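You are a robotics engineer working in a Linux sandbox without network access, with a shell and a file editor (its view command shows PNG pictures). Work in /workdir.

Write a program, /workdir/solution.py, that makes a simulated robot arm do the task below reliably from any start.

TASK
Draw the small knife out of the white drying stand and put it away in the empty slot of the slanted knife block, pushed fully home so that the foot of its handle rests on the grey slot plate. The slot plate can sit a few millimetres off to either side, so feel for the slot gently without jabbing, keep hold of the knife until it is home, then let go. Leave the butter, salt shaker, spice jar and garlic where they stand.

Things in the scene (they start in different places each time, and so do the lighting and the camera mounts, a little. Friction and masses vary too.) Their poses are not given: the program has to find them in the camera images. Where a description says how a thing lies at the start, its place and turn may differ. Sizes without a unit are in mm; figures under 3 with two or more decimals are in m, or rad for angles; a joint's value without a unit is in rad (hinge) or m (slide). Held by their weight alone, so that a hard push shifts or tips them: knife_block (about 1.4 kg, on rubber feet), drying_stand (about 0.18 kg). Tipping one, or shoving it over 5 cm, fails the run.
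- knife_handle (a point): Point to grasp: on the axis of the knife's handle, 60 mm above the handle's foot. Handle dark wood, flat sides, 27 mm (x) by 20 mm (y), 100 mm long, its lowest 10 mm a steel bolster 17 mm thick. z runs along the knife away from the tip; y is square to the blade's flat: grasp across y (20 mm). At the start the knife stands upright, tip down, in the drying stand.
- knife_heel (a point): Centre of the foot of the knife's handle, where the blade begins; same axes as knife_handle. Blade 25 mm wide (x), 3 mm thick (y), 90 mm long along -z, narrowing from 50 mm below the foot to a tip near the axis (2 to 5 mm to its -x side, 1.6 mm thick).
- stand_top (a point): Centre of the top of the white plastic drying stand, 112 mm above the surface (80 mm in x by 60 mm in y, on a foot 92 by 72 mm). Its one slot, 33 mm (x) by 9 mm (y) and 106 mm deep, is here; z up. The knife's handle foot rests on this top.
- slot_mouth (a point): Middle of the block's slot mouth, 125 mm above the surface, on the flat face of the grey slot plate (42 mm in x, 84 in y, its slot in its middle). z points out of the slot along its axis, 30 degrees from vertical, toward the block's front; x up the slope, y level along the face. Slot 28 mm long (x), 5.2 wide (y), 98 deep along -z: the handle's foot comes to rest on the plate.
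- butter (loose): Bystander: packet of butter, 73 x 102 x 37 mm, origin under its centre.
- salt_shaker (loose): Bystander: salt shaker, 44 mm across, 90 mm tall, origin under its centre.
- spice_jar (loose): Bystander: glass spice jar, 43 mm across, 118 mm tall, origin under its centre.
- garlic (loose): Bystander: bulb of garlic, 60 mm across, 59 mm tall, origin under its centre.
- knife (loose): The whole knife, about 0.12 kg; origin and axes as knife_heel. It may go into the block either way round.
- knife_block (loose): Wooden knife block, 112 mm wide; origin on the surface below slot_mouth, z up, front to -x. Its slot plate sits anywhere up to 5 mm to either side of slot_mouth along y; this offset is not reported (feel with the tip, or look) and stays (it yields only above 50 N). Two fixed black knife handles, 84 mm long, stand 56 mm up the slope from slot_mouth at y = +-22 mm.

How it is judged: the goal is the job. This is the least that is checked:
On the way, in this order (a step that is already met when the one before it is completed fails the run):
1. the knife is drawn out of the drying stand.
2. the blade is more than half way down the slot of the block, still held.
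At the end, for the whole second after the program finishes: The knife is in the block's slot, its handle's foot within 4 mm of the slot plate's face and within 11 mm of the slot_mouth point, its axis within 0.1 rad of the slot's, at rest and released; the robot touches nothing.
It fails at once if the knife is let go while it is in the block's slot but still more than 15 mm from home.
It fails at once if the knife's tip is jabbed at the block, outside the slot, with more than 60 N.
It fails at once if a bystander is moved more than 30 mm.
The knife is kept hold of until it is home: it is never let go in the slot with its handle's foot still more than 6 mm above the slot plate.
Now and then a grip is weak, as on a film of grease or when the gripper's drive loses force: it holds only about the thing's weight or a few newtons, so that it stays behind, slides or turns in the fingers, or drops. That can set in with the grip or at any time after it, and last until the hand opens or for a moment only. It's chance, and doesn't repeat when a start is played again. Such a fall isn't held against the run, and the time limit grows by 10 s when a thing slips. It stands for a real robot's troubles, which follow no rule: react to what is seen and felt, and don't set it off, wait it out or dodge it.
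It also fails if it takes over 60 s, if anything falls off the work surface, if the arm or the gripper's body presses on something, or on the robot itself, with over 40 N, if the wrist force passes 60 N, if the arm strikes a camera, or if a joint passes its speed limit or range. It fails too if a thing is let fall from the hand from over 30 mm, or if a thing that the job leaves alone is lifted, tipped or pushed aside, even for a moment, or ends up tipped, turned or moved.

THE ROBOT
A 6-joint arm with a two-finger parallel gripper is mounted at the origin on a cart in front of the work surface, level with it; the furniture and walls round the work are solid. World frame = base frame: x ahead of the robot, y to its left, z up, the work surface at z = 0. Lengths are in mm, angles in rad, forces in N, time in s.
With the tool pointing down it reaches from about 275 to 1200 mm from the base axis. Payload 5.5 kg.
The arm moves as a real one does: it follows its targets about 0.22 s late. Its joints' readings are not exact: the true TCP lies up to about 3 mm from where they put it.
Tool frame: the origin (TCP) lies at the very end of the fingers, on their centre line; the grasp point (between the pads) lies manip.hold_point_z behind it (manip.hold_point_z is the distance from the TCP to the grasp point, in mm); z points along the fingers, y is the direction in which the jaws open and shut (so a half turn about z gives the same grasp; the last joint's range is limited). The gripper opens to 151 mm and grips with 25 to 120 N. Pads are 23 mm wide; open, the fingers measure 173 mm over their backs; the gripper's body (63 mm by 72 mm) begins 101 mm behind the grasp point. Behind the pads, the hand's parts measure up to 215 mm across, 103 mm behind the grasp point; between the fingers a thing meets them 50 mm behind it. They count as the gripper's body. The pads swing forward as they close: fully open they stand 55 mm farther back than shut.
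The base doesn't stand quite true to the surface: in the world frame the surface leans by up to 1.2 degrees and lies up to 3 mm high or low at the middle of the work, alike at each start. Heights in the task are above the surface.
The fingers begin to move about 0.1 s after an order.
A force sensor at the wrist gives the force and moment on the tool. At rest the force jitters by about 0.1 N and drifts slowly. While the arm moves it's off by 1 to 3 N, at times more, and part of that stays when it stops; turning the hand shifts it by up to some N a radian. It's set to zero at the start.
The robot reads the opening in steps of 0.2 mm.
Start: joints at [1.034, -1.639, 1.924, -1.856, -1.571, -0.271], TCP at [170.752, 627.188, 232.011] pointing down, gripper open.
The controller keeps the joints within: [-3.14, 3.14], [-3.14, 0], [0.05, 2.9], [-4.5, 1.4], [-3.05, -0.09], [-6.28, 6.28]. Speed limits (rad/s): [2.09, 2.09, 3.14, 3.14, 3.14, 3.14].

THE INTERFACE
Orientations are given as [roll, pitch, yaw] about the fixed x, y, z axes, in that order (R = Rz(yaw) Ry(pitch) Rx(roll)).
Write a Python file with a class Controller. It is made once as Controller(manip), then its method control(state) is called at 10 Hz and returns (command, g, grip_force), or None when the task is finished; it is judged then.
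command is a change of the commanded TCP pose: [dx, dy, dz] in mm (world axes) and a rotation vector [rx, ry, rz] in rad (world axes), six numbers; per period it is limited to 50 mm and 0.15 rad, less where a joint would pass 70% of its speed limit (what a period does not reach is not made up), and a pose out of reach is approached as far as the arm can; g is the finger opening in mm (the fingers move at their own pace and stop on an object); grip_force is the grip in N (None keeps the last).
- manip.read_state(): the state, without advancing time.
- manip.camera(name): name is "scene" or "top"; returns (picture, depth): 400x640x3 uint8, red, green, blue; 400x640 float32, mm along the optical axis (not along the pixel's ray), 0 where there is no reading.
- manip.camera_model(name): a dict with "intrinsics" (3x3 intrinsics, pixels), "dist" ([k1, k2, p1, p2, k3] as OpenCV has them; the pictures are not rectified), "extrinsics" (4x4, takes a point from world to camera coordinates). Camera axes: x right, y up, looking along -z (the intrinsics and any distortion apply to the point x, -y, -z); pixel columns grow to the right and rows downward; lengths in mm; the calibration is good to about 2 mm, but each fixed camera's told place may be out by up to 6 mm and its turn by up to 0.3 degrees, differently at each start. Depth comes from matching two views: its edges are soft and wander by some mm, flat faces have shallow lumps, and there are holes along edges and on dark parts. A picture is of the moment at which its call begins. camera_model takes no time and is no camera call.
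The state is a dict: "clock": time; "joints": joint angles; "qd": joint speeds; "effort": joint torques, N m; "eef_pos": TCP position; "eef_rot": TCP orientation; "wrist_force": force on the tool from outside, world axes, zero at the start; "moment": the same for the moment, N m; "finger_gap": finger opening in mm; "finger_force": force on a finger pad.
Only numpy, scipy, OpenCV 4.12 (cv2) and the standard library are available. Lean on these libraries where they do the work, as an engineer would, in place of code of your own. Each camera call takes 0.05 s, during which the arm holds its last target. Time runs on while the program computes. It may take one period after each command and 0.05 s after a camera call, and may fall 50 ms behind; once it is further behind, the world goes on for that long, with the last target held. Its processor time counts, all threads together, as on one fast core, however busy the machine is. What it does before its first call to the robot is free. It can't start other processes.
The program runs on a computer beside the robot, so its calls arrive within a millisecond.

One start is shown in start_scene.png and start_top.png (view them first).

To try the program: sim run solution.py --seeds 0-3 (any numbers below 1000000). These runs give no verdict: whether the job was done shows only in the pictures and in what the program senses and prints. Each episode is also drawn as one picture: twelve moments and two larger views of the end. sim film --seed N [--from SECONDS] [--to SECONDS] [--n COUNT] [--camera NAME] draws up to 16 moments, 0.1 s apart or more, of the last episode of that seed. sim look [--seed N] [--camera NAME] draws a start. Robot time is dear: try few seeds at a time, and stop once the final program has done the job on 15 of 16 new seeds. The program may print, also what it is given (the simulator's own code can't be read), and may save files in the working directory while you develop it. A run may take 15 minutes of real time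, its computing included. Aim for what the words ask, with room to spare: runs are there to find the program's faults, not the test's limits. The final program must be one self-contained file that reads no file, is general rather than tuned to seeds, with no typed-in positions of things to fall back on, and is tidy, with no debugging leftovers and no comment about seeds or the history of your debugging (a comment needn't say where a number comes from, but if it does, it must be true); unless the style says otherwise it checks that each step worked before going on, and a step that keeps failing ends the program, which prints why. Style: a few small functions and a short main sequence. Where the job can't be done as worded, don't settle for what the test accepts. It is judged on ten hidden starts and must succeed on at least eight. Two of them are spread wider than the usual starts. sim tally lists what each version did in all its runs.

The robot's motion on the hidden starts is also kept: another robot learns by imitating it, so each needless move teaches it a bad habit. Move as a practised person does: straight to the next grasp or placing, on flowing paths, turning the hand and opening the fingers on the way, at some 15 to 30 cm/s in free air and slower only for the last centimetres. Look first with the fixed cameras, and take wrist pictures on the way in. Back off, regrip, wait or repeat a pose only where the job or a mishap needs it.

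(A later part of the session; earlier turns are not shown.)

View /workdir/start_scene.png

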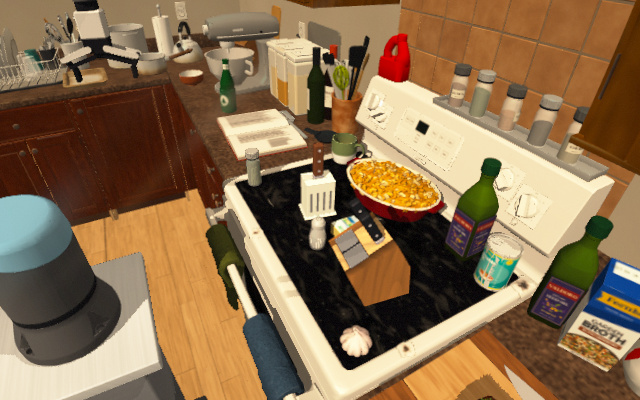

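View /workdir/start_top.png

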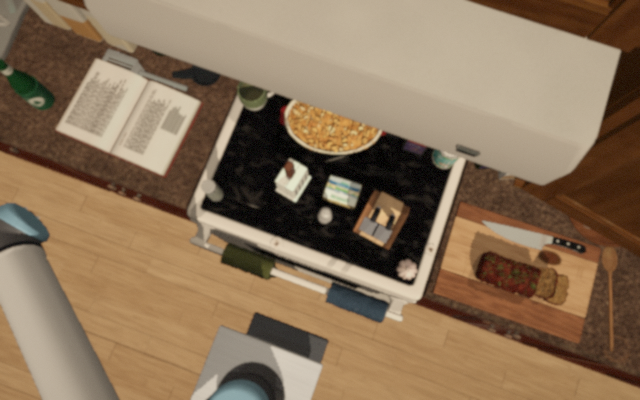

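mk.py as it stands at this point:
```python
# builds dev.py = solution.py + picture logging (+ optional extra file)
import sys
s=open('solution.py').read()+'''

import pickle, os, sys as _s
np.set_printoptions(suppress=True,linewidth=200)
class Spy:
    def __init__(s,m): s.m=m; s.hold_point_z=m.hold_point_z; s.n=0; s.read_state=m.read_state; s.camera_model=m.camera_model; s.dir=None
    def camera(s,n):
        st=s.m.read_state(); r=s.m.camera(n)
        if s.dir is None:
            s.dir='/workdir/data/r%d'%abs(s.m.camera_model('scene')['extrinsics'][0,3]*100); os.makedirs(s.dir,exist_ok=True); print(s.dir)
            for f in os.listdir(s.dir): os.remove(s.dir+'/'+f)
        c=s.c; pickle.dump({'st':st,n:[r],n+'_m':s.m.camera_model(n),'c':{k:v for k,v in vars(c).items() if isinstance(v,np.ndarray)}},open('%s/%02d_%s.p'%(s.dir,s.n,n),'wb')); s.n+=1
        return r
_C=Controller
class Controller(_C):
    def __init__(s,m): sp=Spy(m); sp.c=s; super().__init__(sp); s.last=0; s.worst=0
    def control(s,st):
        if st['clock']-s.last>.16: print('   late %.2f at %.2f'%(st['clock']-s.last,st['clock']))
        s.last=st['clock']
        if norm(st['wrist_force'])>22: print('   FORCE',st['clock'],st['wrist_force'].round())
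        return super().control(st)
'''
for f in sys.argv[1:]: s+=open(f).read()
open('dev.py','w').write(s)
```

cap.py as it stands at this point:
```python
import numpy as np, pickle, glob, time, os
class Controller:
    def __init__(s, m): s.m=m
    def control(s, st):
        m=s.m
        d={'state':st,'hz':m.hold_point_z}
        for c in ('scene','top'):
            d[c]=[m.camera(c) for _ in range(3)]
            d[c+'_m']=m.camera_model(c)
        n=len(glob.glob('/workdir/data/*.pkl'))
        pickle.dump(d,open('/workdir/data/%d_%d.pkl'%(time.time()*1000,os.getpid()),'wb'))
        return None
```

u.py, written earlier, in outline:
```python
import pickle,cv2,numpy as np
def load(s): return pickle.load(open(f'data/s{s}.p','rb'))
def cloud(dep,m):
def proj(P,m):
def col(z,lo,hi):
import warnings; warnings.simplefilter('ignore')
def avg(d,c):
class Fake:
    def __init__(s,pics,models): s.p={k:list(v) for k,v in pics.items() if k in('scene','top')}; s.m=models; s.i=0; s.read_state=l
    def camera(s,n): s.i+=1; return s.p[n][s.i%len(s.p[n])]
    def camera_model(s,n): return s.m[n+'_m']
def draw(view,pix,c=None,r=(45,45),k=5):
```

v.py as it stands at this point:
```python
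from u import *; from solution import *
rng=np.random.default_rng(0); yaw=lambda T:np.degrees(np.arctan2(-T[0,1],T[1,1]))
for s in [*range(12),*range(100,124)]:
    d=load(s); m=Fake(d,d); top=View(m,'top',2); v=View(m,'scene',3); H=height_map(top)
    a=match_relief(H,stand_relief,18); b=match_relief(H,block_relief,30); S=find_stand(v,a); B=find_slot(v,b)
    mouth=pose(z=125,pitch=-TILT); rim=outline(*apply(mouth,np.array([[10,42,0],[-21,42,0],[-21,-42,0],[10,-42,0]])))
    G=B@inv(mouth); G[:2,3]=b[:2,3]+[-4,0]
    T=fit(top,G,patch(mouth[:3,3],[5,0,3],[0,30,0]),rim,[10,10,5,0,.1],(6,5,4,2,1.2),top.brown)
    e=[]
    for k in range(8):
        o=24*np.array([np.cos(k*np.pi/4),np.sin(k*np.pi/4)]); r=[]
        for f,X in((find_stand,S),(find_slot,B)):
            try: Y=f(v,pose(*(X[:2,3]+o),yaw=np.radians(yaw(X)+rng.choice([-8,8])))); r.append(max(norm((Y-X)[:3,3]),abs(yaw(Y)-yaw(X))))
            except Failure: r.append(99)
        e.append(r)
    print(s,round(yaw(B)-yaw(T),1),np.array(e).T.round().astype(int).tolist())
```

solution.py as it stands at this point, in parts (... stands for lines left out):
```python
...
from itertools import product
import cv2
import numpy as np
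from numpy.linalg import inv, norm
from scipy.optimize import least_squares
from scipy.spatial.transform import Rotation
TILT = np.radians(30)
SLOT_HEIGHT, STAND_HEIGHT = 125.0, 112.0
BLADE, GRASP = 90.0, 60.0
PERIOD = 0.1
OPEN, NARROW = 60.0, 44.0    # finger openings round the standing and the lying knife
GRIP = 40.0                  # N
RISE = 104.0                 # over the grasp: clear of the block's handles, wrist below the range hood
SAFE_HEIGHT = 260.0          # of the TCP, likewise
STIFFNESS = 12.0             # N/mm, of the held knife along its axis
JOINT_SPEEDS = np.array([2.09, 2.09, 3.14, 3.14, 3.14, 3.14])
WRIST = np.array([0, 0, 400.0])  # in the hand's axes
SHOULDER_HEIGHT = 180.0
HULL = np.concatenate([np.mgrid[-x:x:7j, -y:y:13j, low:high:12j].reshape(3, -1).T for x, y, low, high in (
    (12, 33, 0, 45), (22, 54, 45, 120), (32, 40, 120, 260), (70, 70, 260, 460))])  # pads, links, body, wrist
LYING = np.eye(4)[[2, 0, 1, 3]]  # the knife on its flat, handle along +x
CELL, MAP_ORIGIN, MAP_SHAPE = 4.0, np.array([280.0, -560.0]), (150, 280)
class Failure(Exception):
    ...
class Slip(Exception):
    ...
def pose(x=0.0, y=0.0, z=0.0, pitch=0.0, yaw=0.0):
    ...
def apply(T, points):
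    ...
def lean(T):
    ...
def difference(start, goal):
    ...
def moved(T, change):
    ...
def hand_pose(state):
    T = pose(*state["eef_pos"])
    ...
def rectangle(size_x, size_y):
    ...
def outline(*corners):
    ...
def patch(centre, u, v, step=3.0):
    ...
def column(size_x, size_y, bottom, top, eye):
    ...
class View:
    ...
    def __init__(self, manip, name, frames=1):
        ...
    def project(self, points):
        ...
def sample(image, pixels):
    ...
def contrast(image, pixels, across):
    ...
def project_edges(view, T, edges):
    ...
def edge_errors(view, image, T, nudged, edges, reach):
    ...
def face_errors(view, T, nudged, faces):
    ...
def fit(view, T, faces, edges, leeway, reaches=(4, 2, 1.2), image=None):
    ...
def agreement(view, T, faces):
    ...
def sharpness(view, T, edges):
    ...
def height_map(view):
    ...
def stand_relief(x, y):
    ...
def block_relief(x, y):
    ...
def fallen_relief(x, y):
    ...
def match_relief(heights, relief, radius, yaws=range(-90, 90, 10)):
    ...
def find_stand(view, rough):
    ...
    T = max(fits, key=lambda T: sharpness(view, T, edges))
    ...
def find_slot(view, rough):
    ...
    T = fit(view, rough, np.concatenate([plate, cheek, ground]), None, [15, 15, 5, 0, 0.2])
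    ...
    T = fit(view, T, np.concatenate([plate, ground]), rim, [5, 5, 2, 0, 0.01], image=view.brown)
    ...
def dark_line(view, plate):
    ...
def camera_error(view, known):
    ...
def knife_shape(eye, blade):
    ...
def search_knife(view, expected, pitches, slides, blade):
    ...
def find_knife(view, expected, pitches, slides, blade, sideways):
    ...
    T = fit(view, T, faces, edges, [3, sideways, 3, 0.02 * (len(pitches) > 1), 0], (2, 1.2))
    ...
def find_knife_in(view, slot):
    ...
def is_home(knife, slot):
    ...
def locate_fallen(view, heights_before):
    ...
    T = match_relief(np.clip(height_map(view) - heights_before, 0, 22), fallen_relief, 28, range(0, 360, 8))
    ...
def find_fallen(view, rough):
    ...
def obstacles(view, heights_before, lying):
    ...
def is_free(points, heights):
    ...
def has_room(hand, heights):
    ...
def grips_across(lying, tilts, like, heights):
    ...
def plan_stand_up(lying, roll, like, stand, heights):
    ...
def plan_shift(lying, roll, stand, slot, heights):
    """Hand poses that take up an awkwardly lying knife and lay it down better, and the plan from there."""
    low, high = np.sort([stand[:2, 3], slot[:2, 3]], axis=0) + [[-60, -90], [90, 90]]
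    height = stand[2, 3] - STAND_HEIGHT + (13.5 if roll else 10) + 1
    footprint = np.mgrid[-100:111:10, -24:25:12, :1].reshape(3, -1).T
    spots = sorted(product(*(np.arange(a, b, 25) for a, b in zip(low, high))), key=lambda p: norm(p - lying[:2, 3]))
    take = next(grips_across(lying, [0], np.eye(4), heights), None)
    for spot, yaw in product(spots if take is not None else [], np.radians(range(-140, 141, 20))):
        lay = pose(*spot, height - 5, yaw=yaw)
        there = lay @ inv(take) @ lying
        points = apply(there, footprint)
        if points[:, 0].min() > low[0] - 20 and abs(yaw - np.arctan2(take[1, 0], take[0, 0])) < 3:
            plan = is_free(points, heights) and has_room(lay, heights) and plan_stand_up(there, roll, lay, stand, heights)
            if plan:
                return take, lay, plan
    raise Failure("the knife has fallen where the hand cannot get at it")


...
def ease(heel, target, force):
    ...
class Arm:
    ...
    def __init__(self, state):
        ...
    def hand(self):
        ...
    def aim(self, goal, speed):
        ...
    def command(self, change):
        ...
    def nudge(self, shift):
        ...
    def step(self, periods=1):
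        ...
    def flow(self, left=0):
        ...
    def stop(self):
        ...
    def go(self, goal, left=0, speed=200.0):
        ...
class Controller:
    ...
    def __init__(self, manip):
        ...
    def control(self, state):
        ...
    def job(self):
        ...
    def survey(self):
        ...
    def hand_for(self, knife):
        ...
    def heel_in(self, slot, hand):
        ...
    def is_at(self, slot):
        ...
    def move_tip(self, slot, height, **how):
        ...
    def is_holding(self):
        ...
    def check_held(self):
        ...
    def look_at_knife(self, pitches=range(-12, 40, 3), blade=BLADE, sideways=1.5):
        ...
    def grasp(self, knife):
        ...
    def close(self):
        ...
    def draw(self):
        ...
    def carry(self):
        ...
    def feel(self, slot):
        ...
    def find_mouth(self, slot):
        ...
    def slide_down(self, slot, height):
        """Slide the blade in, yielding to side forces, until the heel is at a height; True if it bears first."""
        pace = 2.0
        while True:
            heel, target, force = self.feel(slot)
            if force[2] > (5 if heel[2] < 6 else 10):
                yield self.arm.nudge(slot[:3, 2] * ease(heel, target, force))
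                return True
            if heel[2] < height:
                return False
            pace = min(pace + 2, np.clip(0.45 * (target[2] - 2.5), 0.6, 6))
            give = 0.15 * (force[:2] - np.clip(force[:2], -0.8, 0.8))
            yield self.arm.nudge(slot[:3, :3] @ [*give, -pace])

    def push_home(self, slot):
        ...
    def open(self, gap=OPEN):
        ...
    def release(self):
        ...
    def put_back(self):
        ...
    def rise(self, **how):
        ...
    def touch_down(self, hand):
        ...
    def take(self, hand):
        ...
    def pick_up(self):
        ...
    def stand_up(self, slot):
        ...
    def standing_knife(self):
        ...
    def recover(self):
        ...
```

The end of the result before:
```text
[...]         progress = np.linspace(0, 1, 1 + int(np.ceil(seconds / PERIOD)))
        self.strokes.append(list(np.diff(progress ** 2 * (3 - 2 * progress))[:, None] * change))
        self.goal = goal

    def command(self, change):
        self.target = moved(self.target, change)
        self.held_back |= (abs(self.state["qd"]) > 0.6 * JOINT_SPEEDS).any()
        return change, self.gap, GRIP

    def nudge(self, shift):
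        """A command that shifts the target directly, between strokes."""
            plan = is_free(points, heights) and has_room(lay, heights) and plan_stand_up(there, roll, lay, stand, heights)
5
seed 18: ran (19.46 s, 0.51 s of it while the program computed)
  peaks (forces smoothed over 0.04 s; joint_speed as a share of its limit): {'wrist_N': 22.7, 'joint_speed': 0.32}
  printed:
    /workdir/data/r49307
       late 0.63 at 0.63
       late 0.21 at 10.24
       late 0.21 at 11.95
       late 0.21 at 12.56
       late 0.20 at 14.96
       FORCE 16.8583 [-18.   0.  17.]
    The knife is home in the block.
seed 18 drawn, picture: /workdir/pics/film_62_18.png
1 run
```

```bash
cd /workdir; python3 - <<'E'
s=open('solution.py').read()
def rep(a,b):
    global s
    assert s.count(a)==1,(a,s.count(a)); s=s.replace(a,b)
rep("(target[2] - 2.5)","(target[2] - 3.5)")
rep('''        if points[:, 0].min() > low[0] - 20 and abs(yaw - np.arctan2(take[1, 0], take[0, 0])) < 3:
            plan = is_free(points, heights) and has_room(lay, heights) and plan_stand_up(there, roll, lay, stand, heights)
''','''        short_turn = abs(yaw - np.arctan2(take[1, 0], take[0, 0])) < 3
        if short_turn and points[:, 0].min() > low[0] - 20 and is_free(points, heights) and has_room(lay, heights):
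            plan = plan_stand_up(there, roll, lay, stand, heights)
''')
open('solution.py','w').write(s)
E
sim run solution.py --seeds 200-203; sim run solution.py --seeds 204-207
```

```text
seed 200: ran (15.43 s, 0.48 s of it while the program computed)
  peaks (forces smoothed over 0.04 s; joint_speed as a share of its limit): {'wrist_N': 18.95, 'joint_speed': 0.36}
  printed:
    The knife is home in the block.
seed 201: ran (15.26 s, 0.51 s of it while the program computed)
  peaks (forces smoothed over 0.04 s; joint_speed as a share of its limit): {'wrist_N': 13.72, 'joint_speed': 0.43}
  printed:
    The knife is home in the block.
seed 202: ran (15.84 s, 0.49 s of it while the program computed)
  peaks (forces smoothed over 0.04 s; joint_speed as a share of its limit): {'wrist_N': 18.46, 'joint_speed': 0.44}
  printed:
    The knife is home in the block.
seed 203: ran (15.55 s, 0.5 s of it while the program computed)
  peaks (forces smoothed over 0.04 s; joint_speed as a share of its limit): {'wrist_N': 23.52, 'joint_speed': 0.39}
  printed:
    The knife is home in the block.
seed 200 drawn, picture: /workdir/pics/film_66_200.png
seed 201 drawn, picture: /workdir/pics/film_66_201.png
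seed 202 drawn, picture: /workdir/pics/film_66_202.png
seed 203 drawn, picture: /workdir/pics/film_66_203.png
4 run
seed 204: ran (15.05 s, 0.5 s of it while the program computed)
  peaks (forces smoothed over 0.04 s; joint_speed as a share of its limit): {'wrist_N': 28.34, 'joint_speed': 0.39}
  printed:
    The knife is home in the block.
seed 205: ran (15.95 s, 0.5 s of it while the program computed)
  peaks (forces smoothed over 0.04 s; joint_speed as a share of its limit): {'wrist_N': 16.78, 'joint_speed': 0.36}
  printed:
    The knife is home in the block.
seed 206: ran (15.05 s, 0.5 s of it while the program computed)
  peaks (forces smoothed over 0.04 s; joint_speed as a share of its limit): {'wrist_N': 22.04, 'joint_speed': 0.38}
  printed:
    The knife is home in the block.
seed 207: ran (16.15 s, 0.5 s of it while the program computed)
  peaks (forces smoothed over 0.04 s; joint_speed as a share of its limit): {'wrist_N': 20.46, 'joint_speed': 0.45}
  printed:
    The knife is home in the block.
seed 204 drawn, picture: /workdir/pics/film_70_204.png
seed 205 drawn, picture: /workdir/pics/film_70_205.png
seed 206 drawn, picture: /workdir/pics/film_70_206.png
seed 207 drawn, picture: /workdir/pics/film_70_207.png
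4 run
```

View /workdir/pics/film_70_204.png

```bash
cd /workdir; sim run solution.py --seeds 208-211; sim run solution.py --seeds 212-215
```

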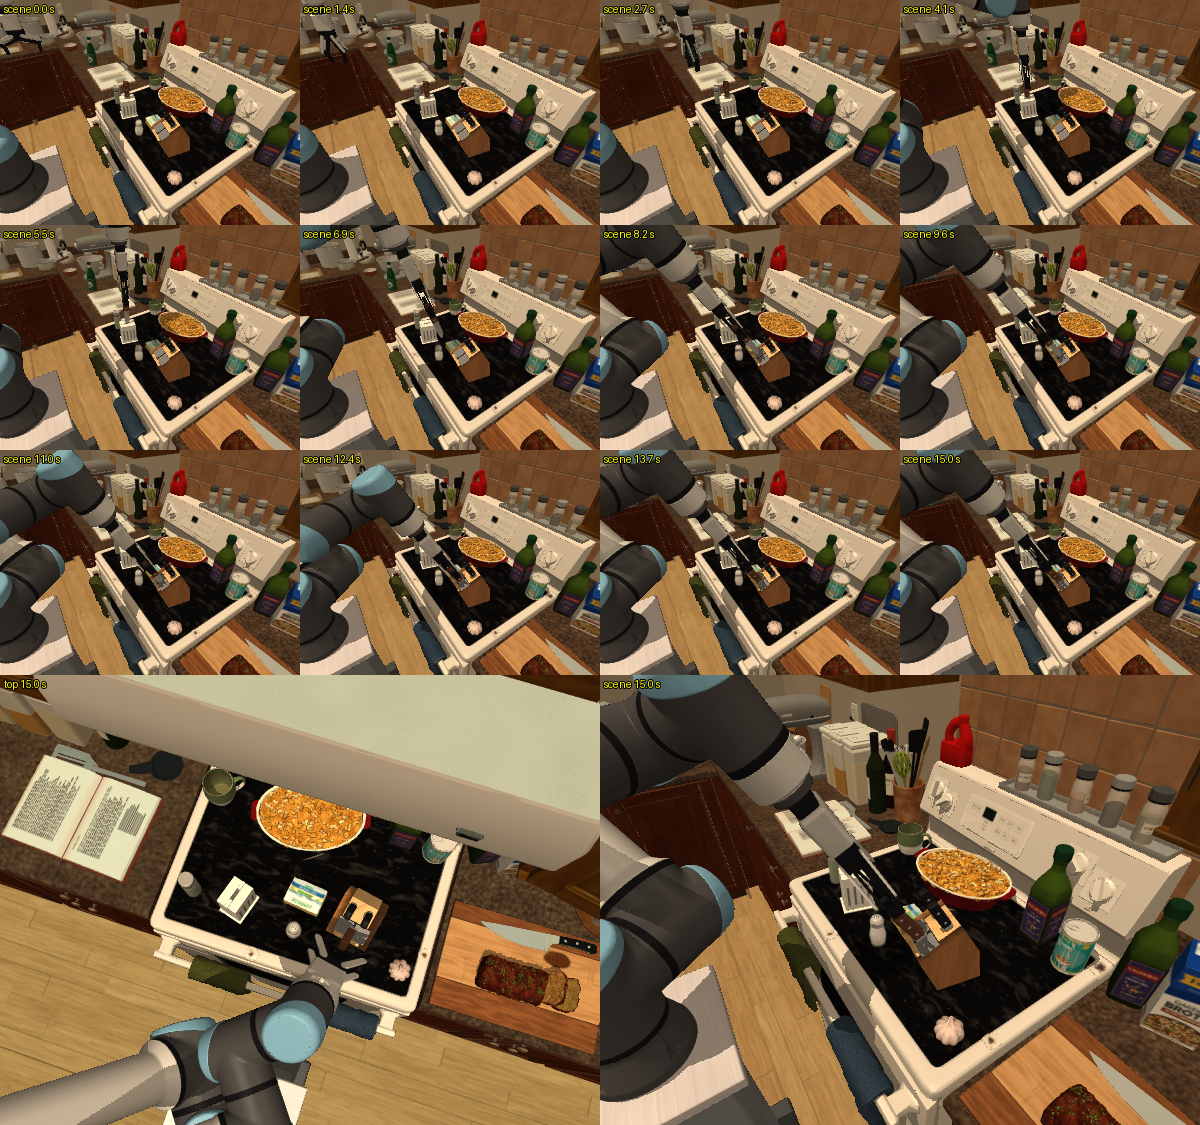

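```text
seed 208: ran (15.84 s, 0.49 s of it while the program computed)
  peaks (forces smoothed over 0.04 s; joint_speed as a share of its limit): {'wrist_N': 23.99, 'joint_speed': 0.39}
  printed:
    The knife is home in the block.
seed 209: ran (17.74 s, 0.49 s of it while the program computed)
  peaks (forces smoothed over 0.04 s; joint_speed as a share of its limit): {'wrist_N': 25.49, 'joint_speed': 0.36}
  printed:
    The knife is home in the block.
seed 210: ran (16.05 s, 0.5 s of it while the program computed)
  peaks (forces smoothed over 0.04 s; joint_speed as a share of its limit): {'wrist_N': 18.51, 'joint_speed': 0.31}
  printed:
    The knife is home in the block.
seed 211: ran (44.02 s, 0.87 s of it while the program computed)
  peaks (forces smoothed over 0.04 s; joint_speed as a share of its limit): {'wrist_N': 12.7, 'joint_speed': 0.4}
  printed:
    Slip: the knife is not to be seen in the hand
    Slip: the tip has not found the slot
    Slip: the knife is not to be seen in the hand
    Slip: the tip has not found the slot
    Giving up: the knife keeps slipping
seed 208 drawn, picture: /workdir/pics/film_74_208.png
seed 209 drawn, picture: /workdir/pics/film_74_209.png
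seed 210 drawn, picture: /workdir/pics/film_74_210.png
seed 211 drawn, picture: /workdir/pics/film_74_211.png
4 run
seed 212: ran (16.36 s, 0.51 s of it while the program computed)
  peaks (forces smoothed over 0.04 s; joint_speed as a share of its limit): {'wrist_N': 16.89, 'joint_speed': 0.31}
  printed:
    The knife is home in the block.
seed 213: ran (16.54 s, 0.49 s of it while the program computed)
  peaks (forces smoothed over 0.04 s; joint_speed as a share of its limit): {'wrist_N': 25.51, 'joint_speed': 0.32}
  printed:
    The knife is home in the block.
seed 214: ran (36.95 s, 0.85 s of it while the program computed)
  peaks (forces smoothed over 0.04 s; joint_speed as a share of its limit): {'wrist_N': 38.27, 'joint_speed': 0.62}
  printed:
    Slip: the knife does not go home
    The knife is home in the block.
seed 215: ran (38.09 s, 0.74 s of it while the program computed)
  peaks (forces smoothed over 0.04 s; joint_speed as a share of its limit): {'wrist_N': 27.71, 'joint_speed': 0.47}
  printed:
    Slip: the knife is staying behind in the stand
    Slip: the knife has turned in the fingers
    Slip: the knife has not stayed home
    Slip: the knife has not stayed home
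    Giving up: the knife keeps slipping
seed 212 drawn, picture: /workdir/pics/film_78_212.png
seed 213 drawn, picture: /workdir/pics/film_78_213.png
seed 214 drawn, picture: /workdir/pics/film_78_214.png
seed 215 drawn, picture: /workdir/pics/film_78_215.png
4 run
```

View /workdir/pics/film_74_211.png

View /workdir/pics/film_78_214.png

View /workdir/pics/film_78_215.png

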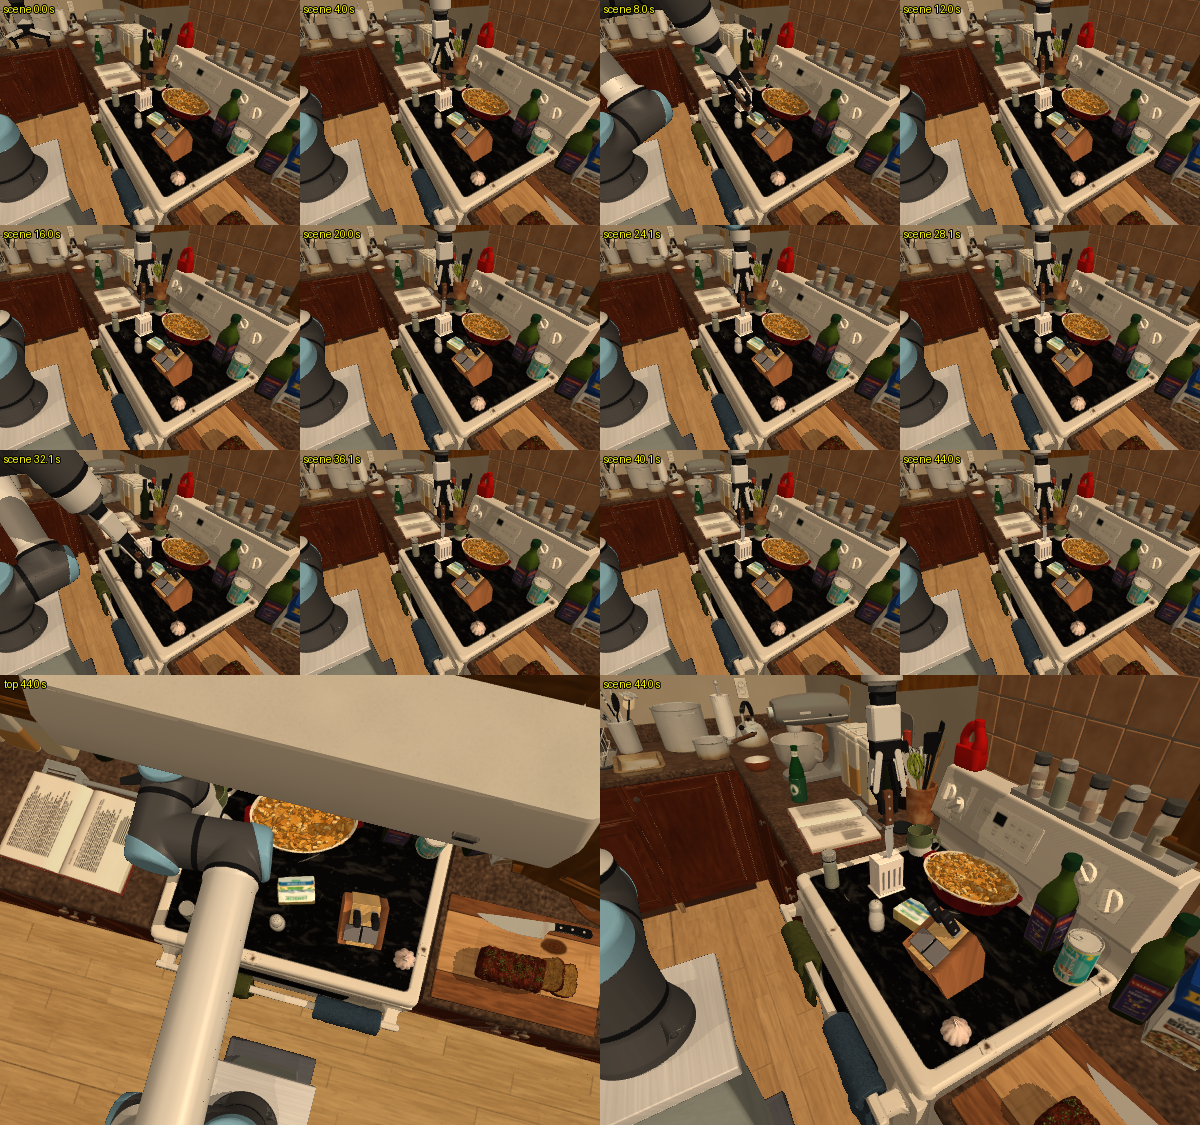

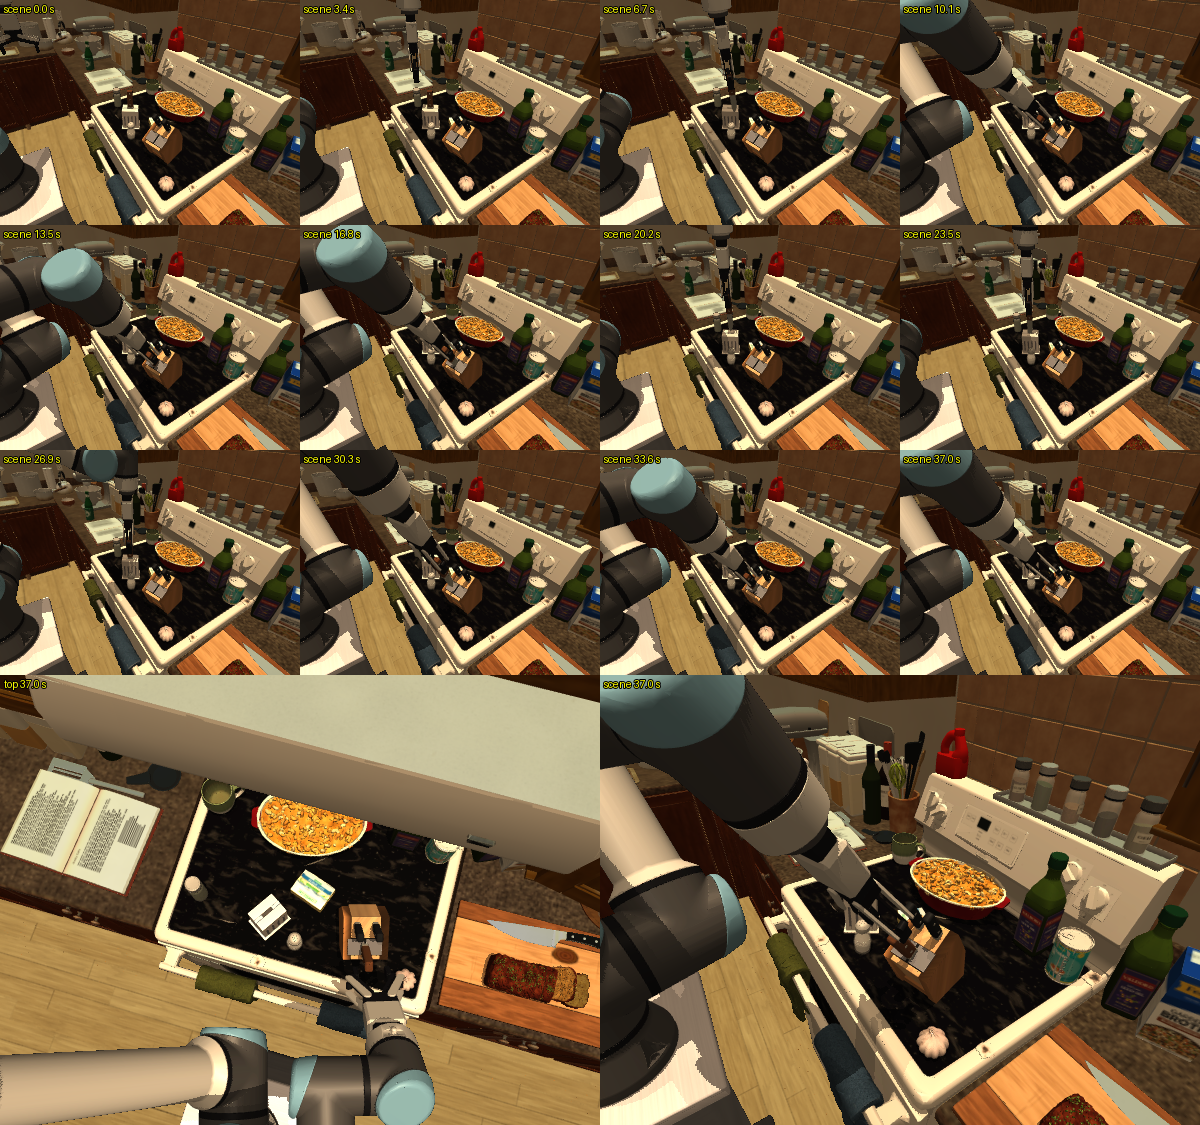

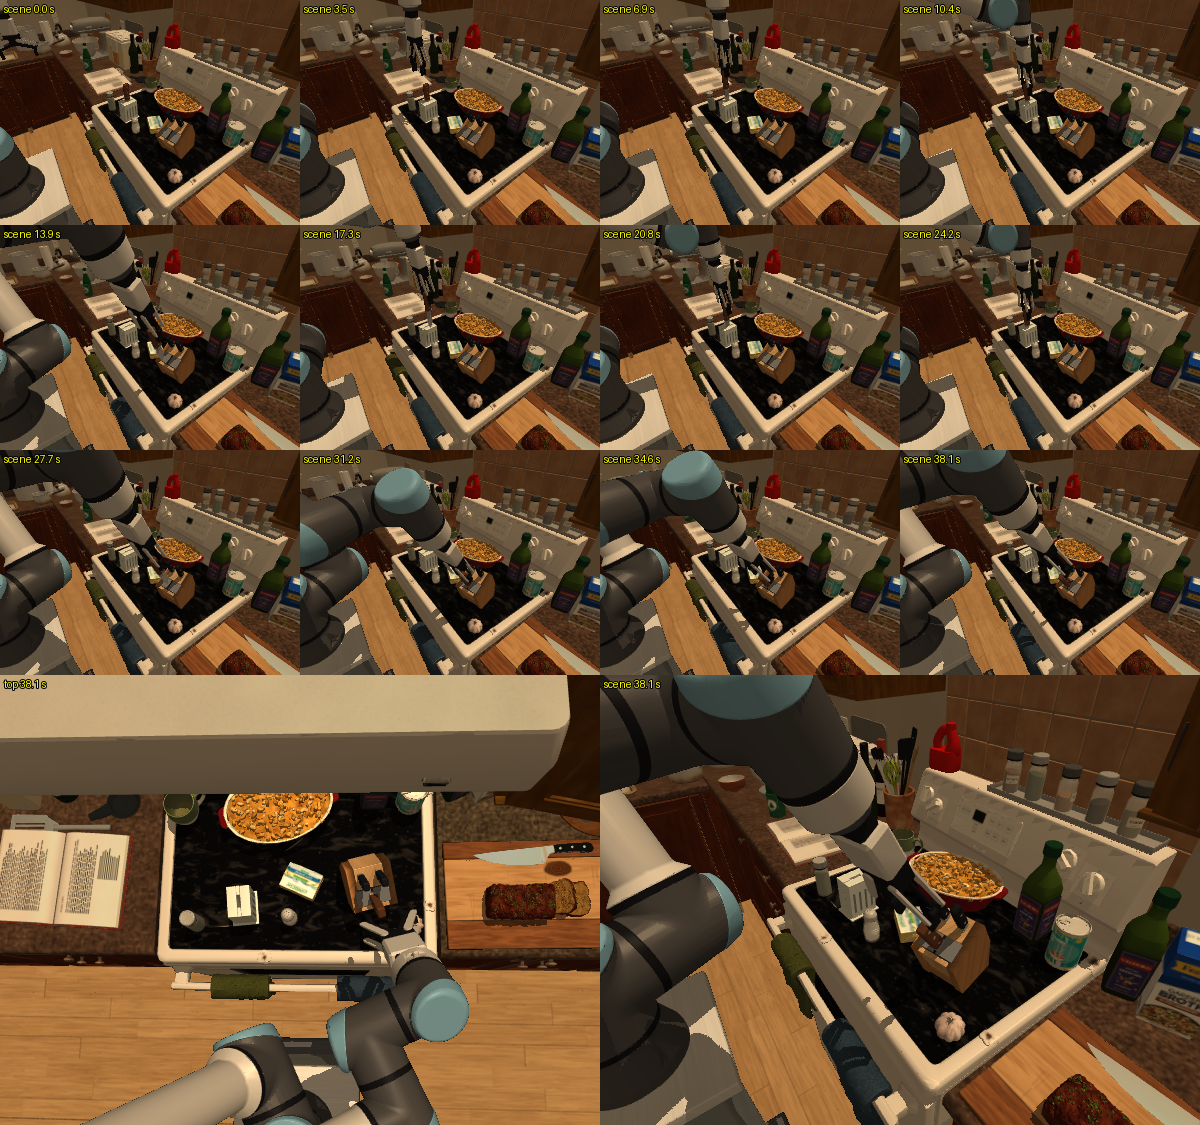

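```bash
cd /workdir; cat > dbg.py <<'E'

_sk=search_knife
def search_knife(*a):
    r=_sk(*a); search_knife.s=r[0]; return r
_fk=find_knife
def find_knife(view,expected,*a,**k):
    T=_fk(view,expected,*a,**k)
    print('   knife %.2f'%search_knife.s, None if T is None else ((inv(expected)@T)[:3,3].round(1).tolist(),round(float(np.degrees(lean(inv(expected)@T))),1)),'eye',(lambda e:(e/norm(e)).round(2))(apply(inv(expected),view.eye))); return T
_F=Controller
class Controller(_F):
    def feel(s,slot):
        r=super().feel(slot)
        if abs(r[2]).max()>4.8: print('   %.1f'%s.arm.state['clock'],*[x.round(1) for x in r])
        return r
    def close(s):
        yield from super().close(); print('   grasp',s.arm.state['finger_gap'],s.arm.state['wrist_force'].round(1),'cam',s.to_camera[:3,3].round(1),'stand',s.stand[:3,3].round(),np.degrees(np.arctan2(-s.stand[0,1],s.stand[1,1])).round(),'slot',s.slot[:3,3].round(),np.degrees(np.arctan2(-s.slot[0,1],s.slot[1,1])).round())
E
python3 mk.py dbg.py; sim run dev.py --seeds 214-215 | grep -v late; sim run cap.py --seeds 211 >/dev/null; mv data/*.pkl data/s211.p
cat > v.py <<'E'
from u import *; from solution import *
d=load(211); m=Fake(d,d); top=View(m,'top',2); v=View(m,'scene',3); H=height_map(top)
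a=match_relief(H,stand_relief,18); b=match_relief(H,block_relief,30); B=find_slot(v,b); S=find_stand(v,pose(*(B-b)[:2,3])@a); print(a,S)
rim=outline(*rectangle(80,60))[:,0]
top2=View(m,'top',2); top2.picture=col(top.cloud[...,2],0,220)[...,::-1]
sheet([draw(v,v.project(apply(S,rim)),r=(30,30),k=8),draw(top,top.project(apply(a@pose(z=112),rim)),r=(30,30),k=8),draw(top2,top.project(apply(a@pose(z=112),rim)),r=(30,30),k=8),cv2.resize(col(H[70:110,165:205][::-1,::-1],0,220),(480,480),interpolation=0)],4)
E
python3 v.py
```

View /workdir/o.png

```text
seed 214: ran (15.15 s, 0.5 s of it while the program computed)
  peaks (forces smoothed over 0.04 s; joint_speed as a share of its limit): {'wrist_N': 27.21, 'joint_speed': 0.55}
  printed:
    /workdir/data/r51110
       grasp 18.816 [-0.1  0.4  6.5] cam [ 0.5 -4.4 -4.5] stand [547.  89. 105.] -33.0 slot [ 526. -167.  118.] 17.0
       knife 2.57 ([1.2, -0.1, -1.0], 0.0) eye [ 0.1  -0.86  0.51]
       knife 2.75 ([0.3, -0.4, 0.4], -1.0) eye [-0.13 -0.74  0.66]
       knife 2.39 ([0.2, -0.7, 2.1], 2.6) eye [-0.2  -0.54  0.82]
       knife 2.30 ([0.3, -0.3, 3.6], 2.6) eye [-0.15 -0.49  0.86]
       knife 2.35 ([0.0, 0.0, 3.1], 2.4) eye [-0.12 -0.45  0.89]
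       12.4 [ 0.2 -2.4  5.7] [ 0.  -2.   3.4] [-1.6  4.5 21.6]
       FORCE 12.55 [-17.   1.  22.]
       knife 1.63 None eye [-0.15 -0.41  0.9 ]
       knife 2.30 ([-2.5, 0.0, 1.8], -0.0) eye [-0.15 -0.41  0.9 ]
    The knife is home in the block.
seed 215: ran (19.96 s, 0.51 s of it while the program computed)
  peaks (forces smoothed over 0.04 s; joint_speed as a share of its limit): {'wrist_N': 29.58, 'joint_speed': 0.42}
  printed:
    /workdir/data/r49963
       grasp 18.816 [-0.1  0.1  6.6] cam [ 2.8 -0.9  3.7] stand [566. 147. 113.] 4.0 slot [ 575. -190.  126.] 14.0
       knife 2.41 ([-0.0, 1.1, -2.3], -0.0) eye [-0.43 -0.77  0.47]
       knife 2.46 ([-5.9, -1.8, 2.3], -2.6) eye [-0.35 -0.61  0.71]
       knife 2.25 ([-4.8, -0.5, 2.0], 1.4) eye [-0.28 -0.5   0.82]
       knife 2.29 ([-4.6, -0.2, 2.6], 1.3) eye [-0.22 -0.46  0.86]
       knife 2.22 ([-4.5, -0.0, 3.0], 2.7) eye [-0.18 -0.43  0.89]
       12.4 [-0.1 -0.2  5.2] [ 0.  -0.1  3.4] [-0.1  0.6  9.4]
       FORCE 12.4583 [-13.   1.  18.]
       knife 2.08 ([1.3, -0.0, 5.4], -0.0) eye [-0.18 -0.4   0.9 ]
       knife 2.45 ([-3.0, -0.0, 6.7], -0.0) eye [-0.18 -0.4   0.9 ]
    Slip: the knife has not stayed home
       knife 0.98 None eye [-0.41 -0.73  0.54]
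       knife 2.62 ([-2.4, -0.0, 6.0], -0.0) eye [-0.18 -0.4   0.9 ]
       grasp 18.816 [-5.6  1.6  8.8] cam [ 2.8 -0.9  3.7] stand [566. 147. 113.] 4.0 slot [ 575. -190.  126.] 14.0
       16.2 [-2.1 -0.3  6.5] [-2.4 -0.   6. ] [-0.6  3.3 11.2]
       knife 2.40 ([-2.3, -0.0, 6.4], -0.0) eye [-0.18 -0.4   0.9 ]
       FORCE 17.2583 [-14.   1.  21.]
       17.3 [-1.8 -0.6  6.1] [-2.4  0.   3.7] [-1.7  5.2 25.6]
       FORCE 17.3583 [-17.   1.  25.]
       knife 2.37 ([-1.5, -0.0, 3.8], -0.0) eye [-0.18 -0.4   0.9 ]
       knife 2.66 ([-2.4, 0.0, 5.6], -0.0) eye [-0.18 -0.4   0.9 ]
    The knife is home in the block.
seed 214 drawn, picture: /workdir/pics/film_80_214.png
seed 215 drawn, picture: /workdir/pics/film_80_215.png
2 run
[[  1.  -0.   0. 632.]
 [  0.   1.   0. 184.]
 [ -0.   0.   1.   0.]
 [  0.   0.   0.   1.]] [[  1.    -0.06   0.   634.12]
 [  0.06   1.     0.   189.23]
 [  0.     0.     1.   104.23]
 [  0.     0.     0.     1.  ]]
```

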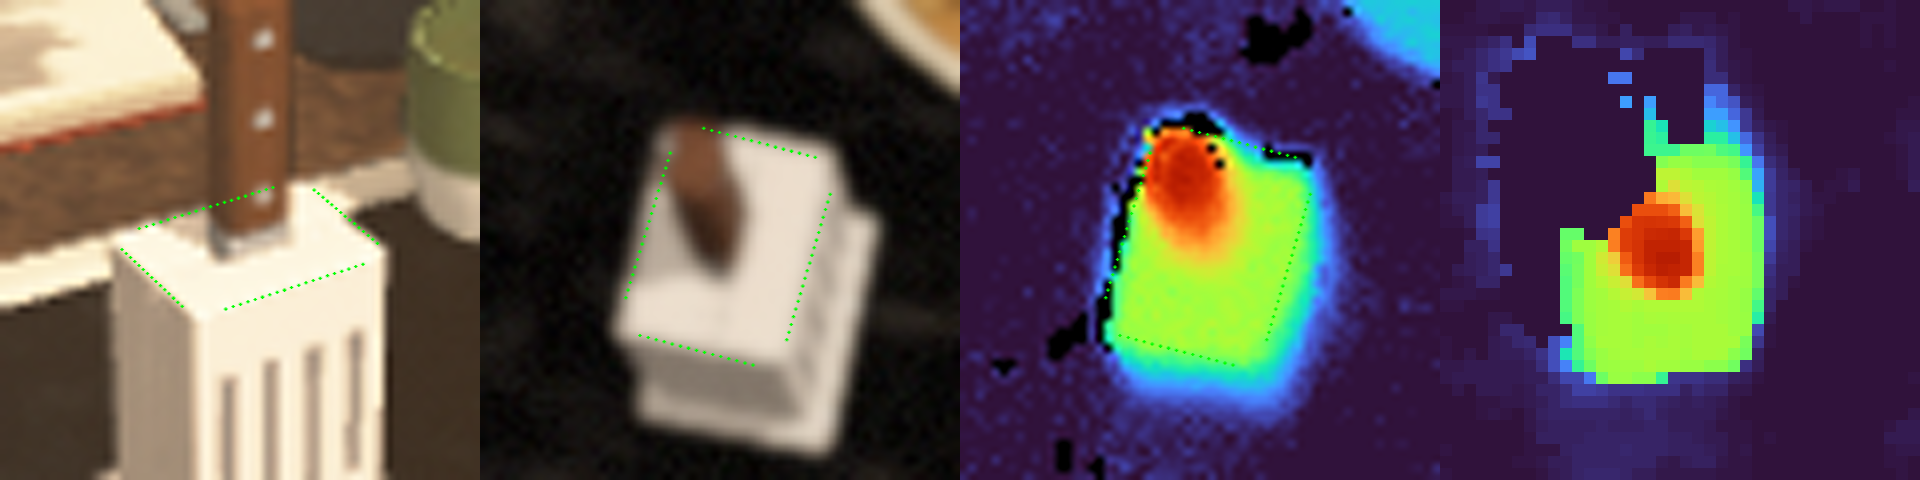

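```bash
cd /workdir; cat > v.py <<'E'
from u import *; from solution import *; import glob
ims=[]
for dn in('r51110','r49963'):
  fs=sorted(glob.glob(f'data/{dn}/*scene.p'))[4:]
  for i in (2,3,4,5,6):
    d=pickle.load(open(fs[i],'rb')); v=View(Fake(d,d),'scene'); c=d['c']; E=c['to_camera']@v.hand@c['nominal_grip']
    T=find_knife(v,E,range(-12,40,3),range(-60,15,2),90,1.5) if i<5 else search_knife(v,c['slot'],[0],range(-4,21,2),0)[1]
    e=knife_shape(apply(inv(T),v.eye),90 if i<5 else 0)[1][:,0]; rim=outline(*rectangle(42,84))[::3,0]
    ims.append(draw(v,v.project(np.r_[apply(T,np.r_[e,[[0,0,-90*(i<4)]]]),apply(c['slot'],rim)]),v.project(apply(T,np.array([0,0,-10.]))),r=(24,30),k=8))
sheet(ims,5)
E
python3 v.py
```

View /workdir/o.png

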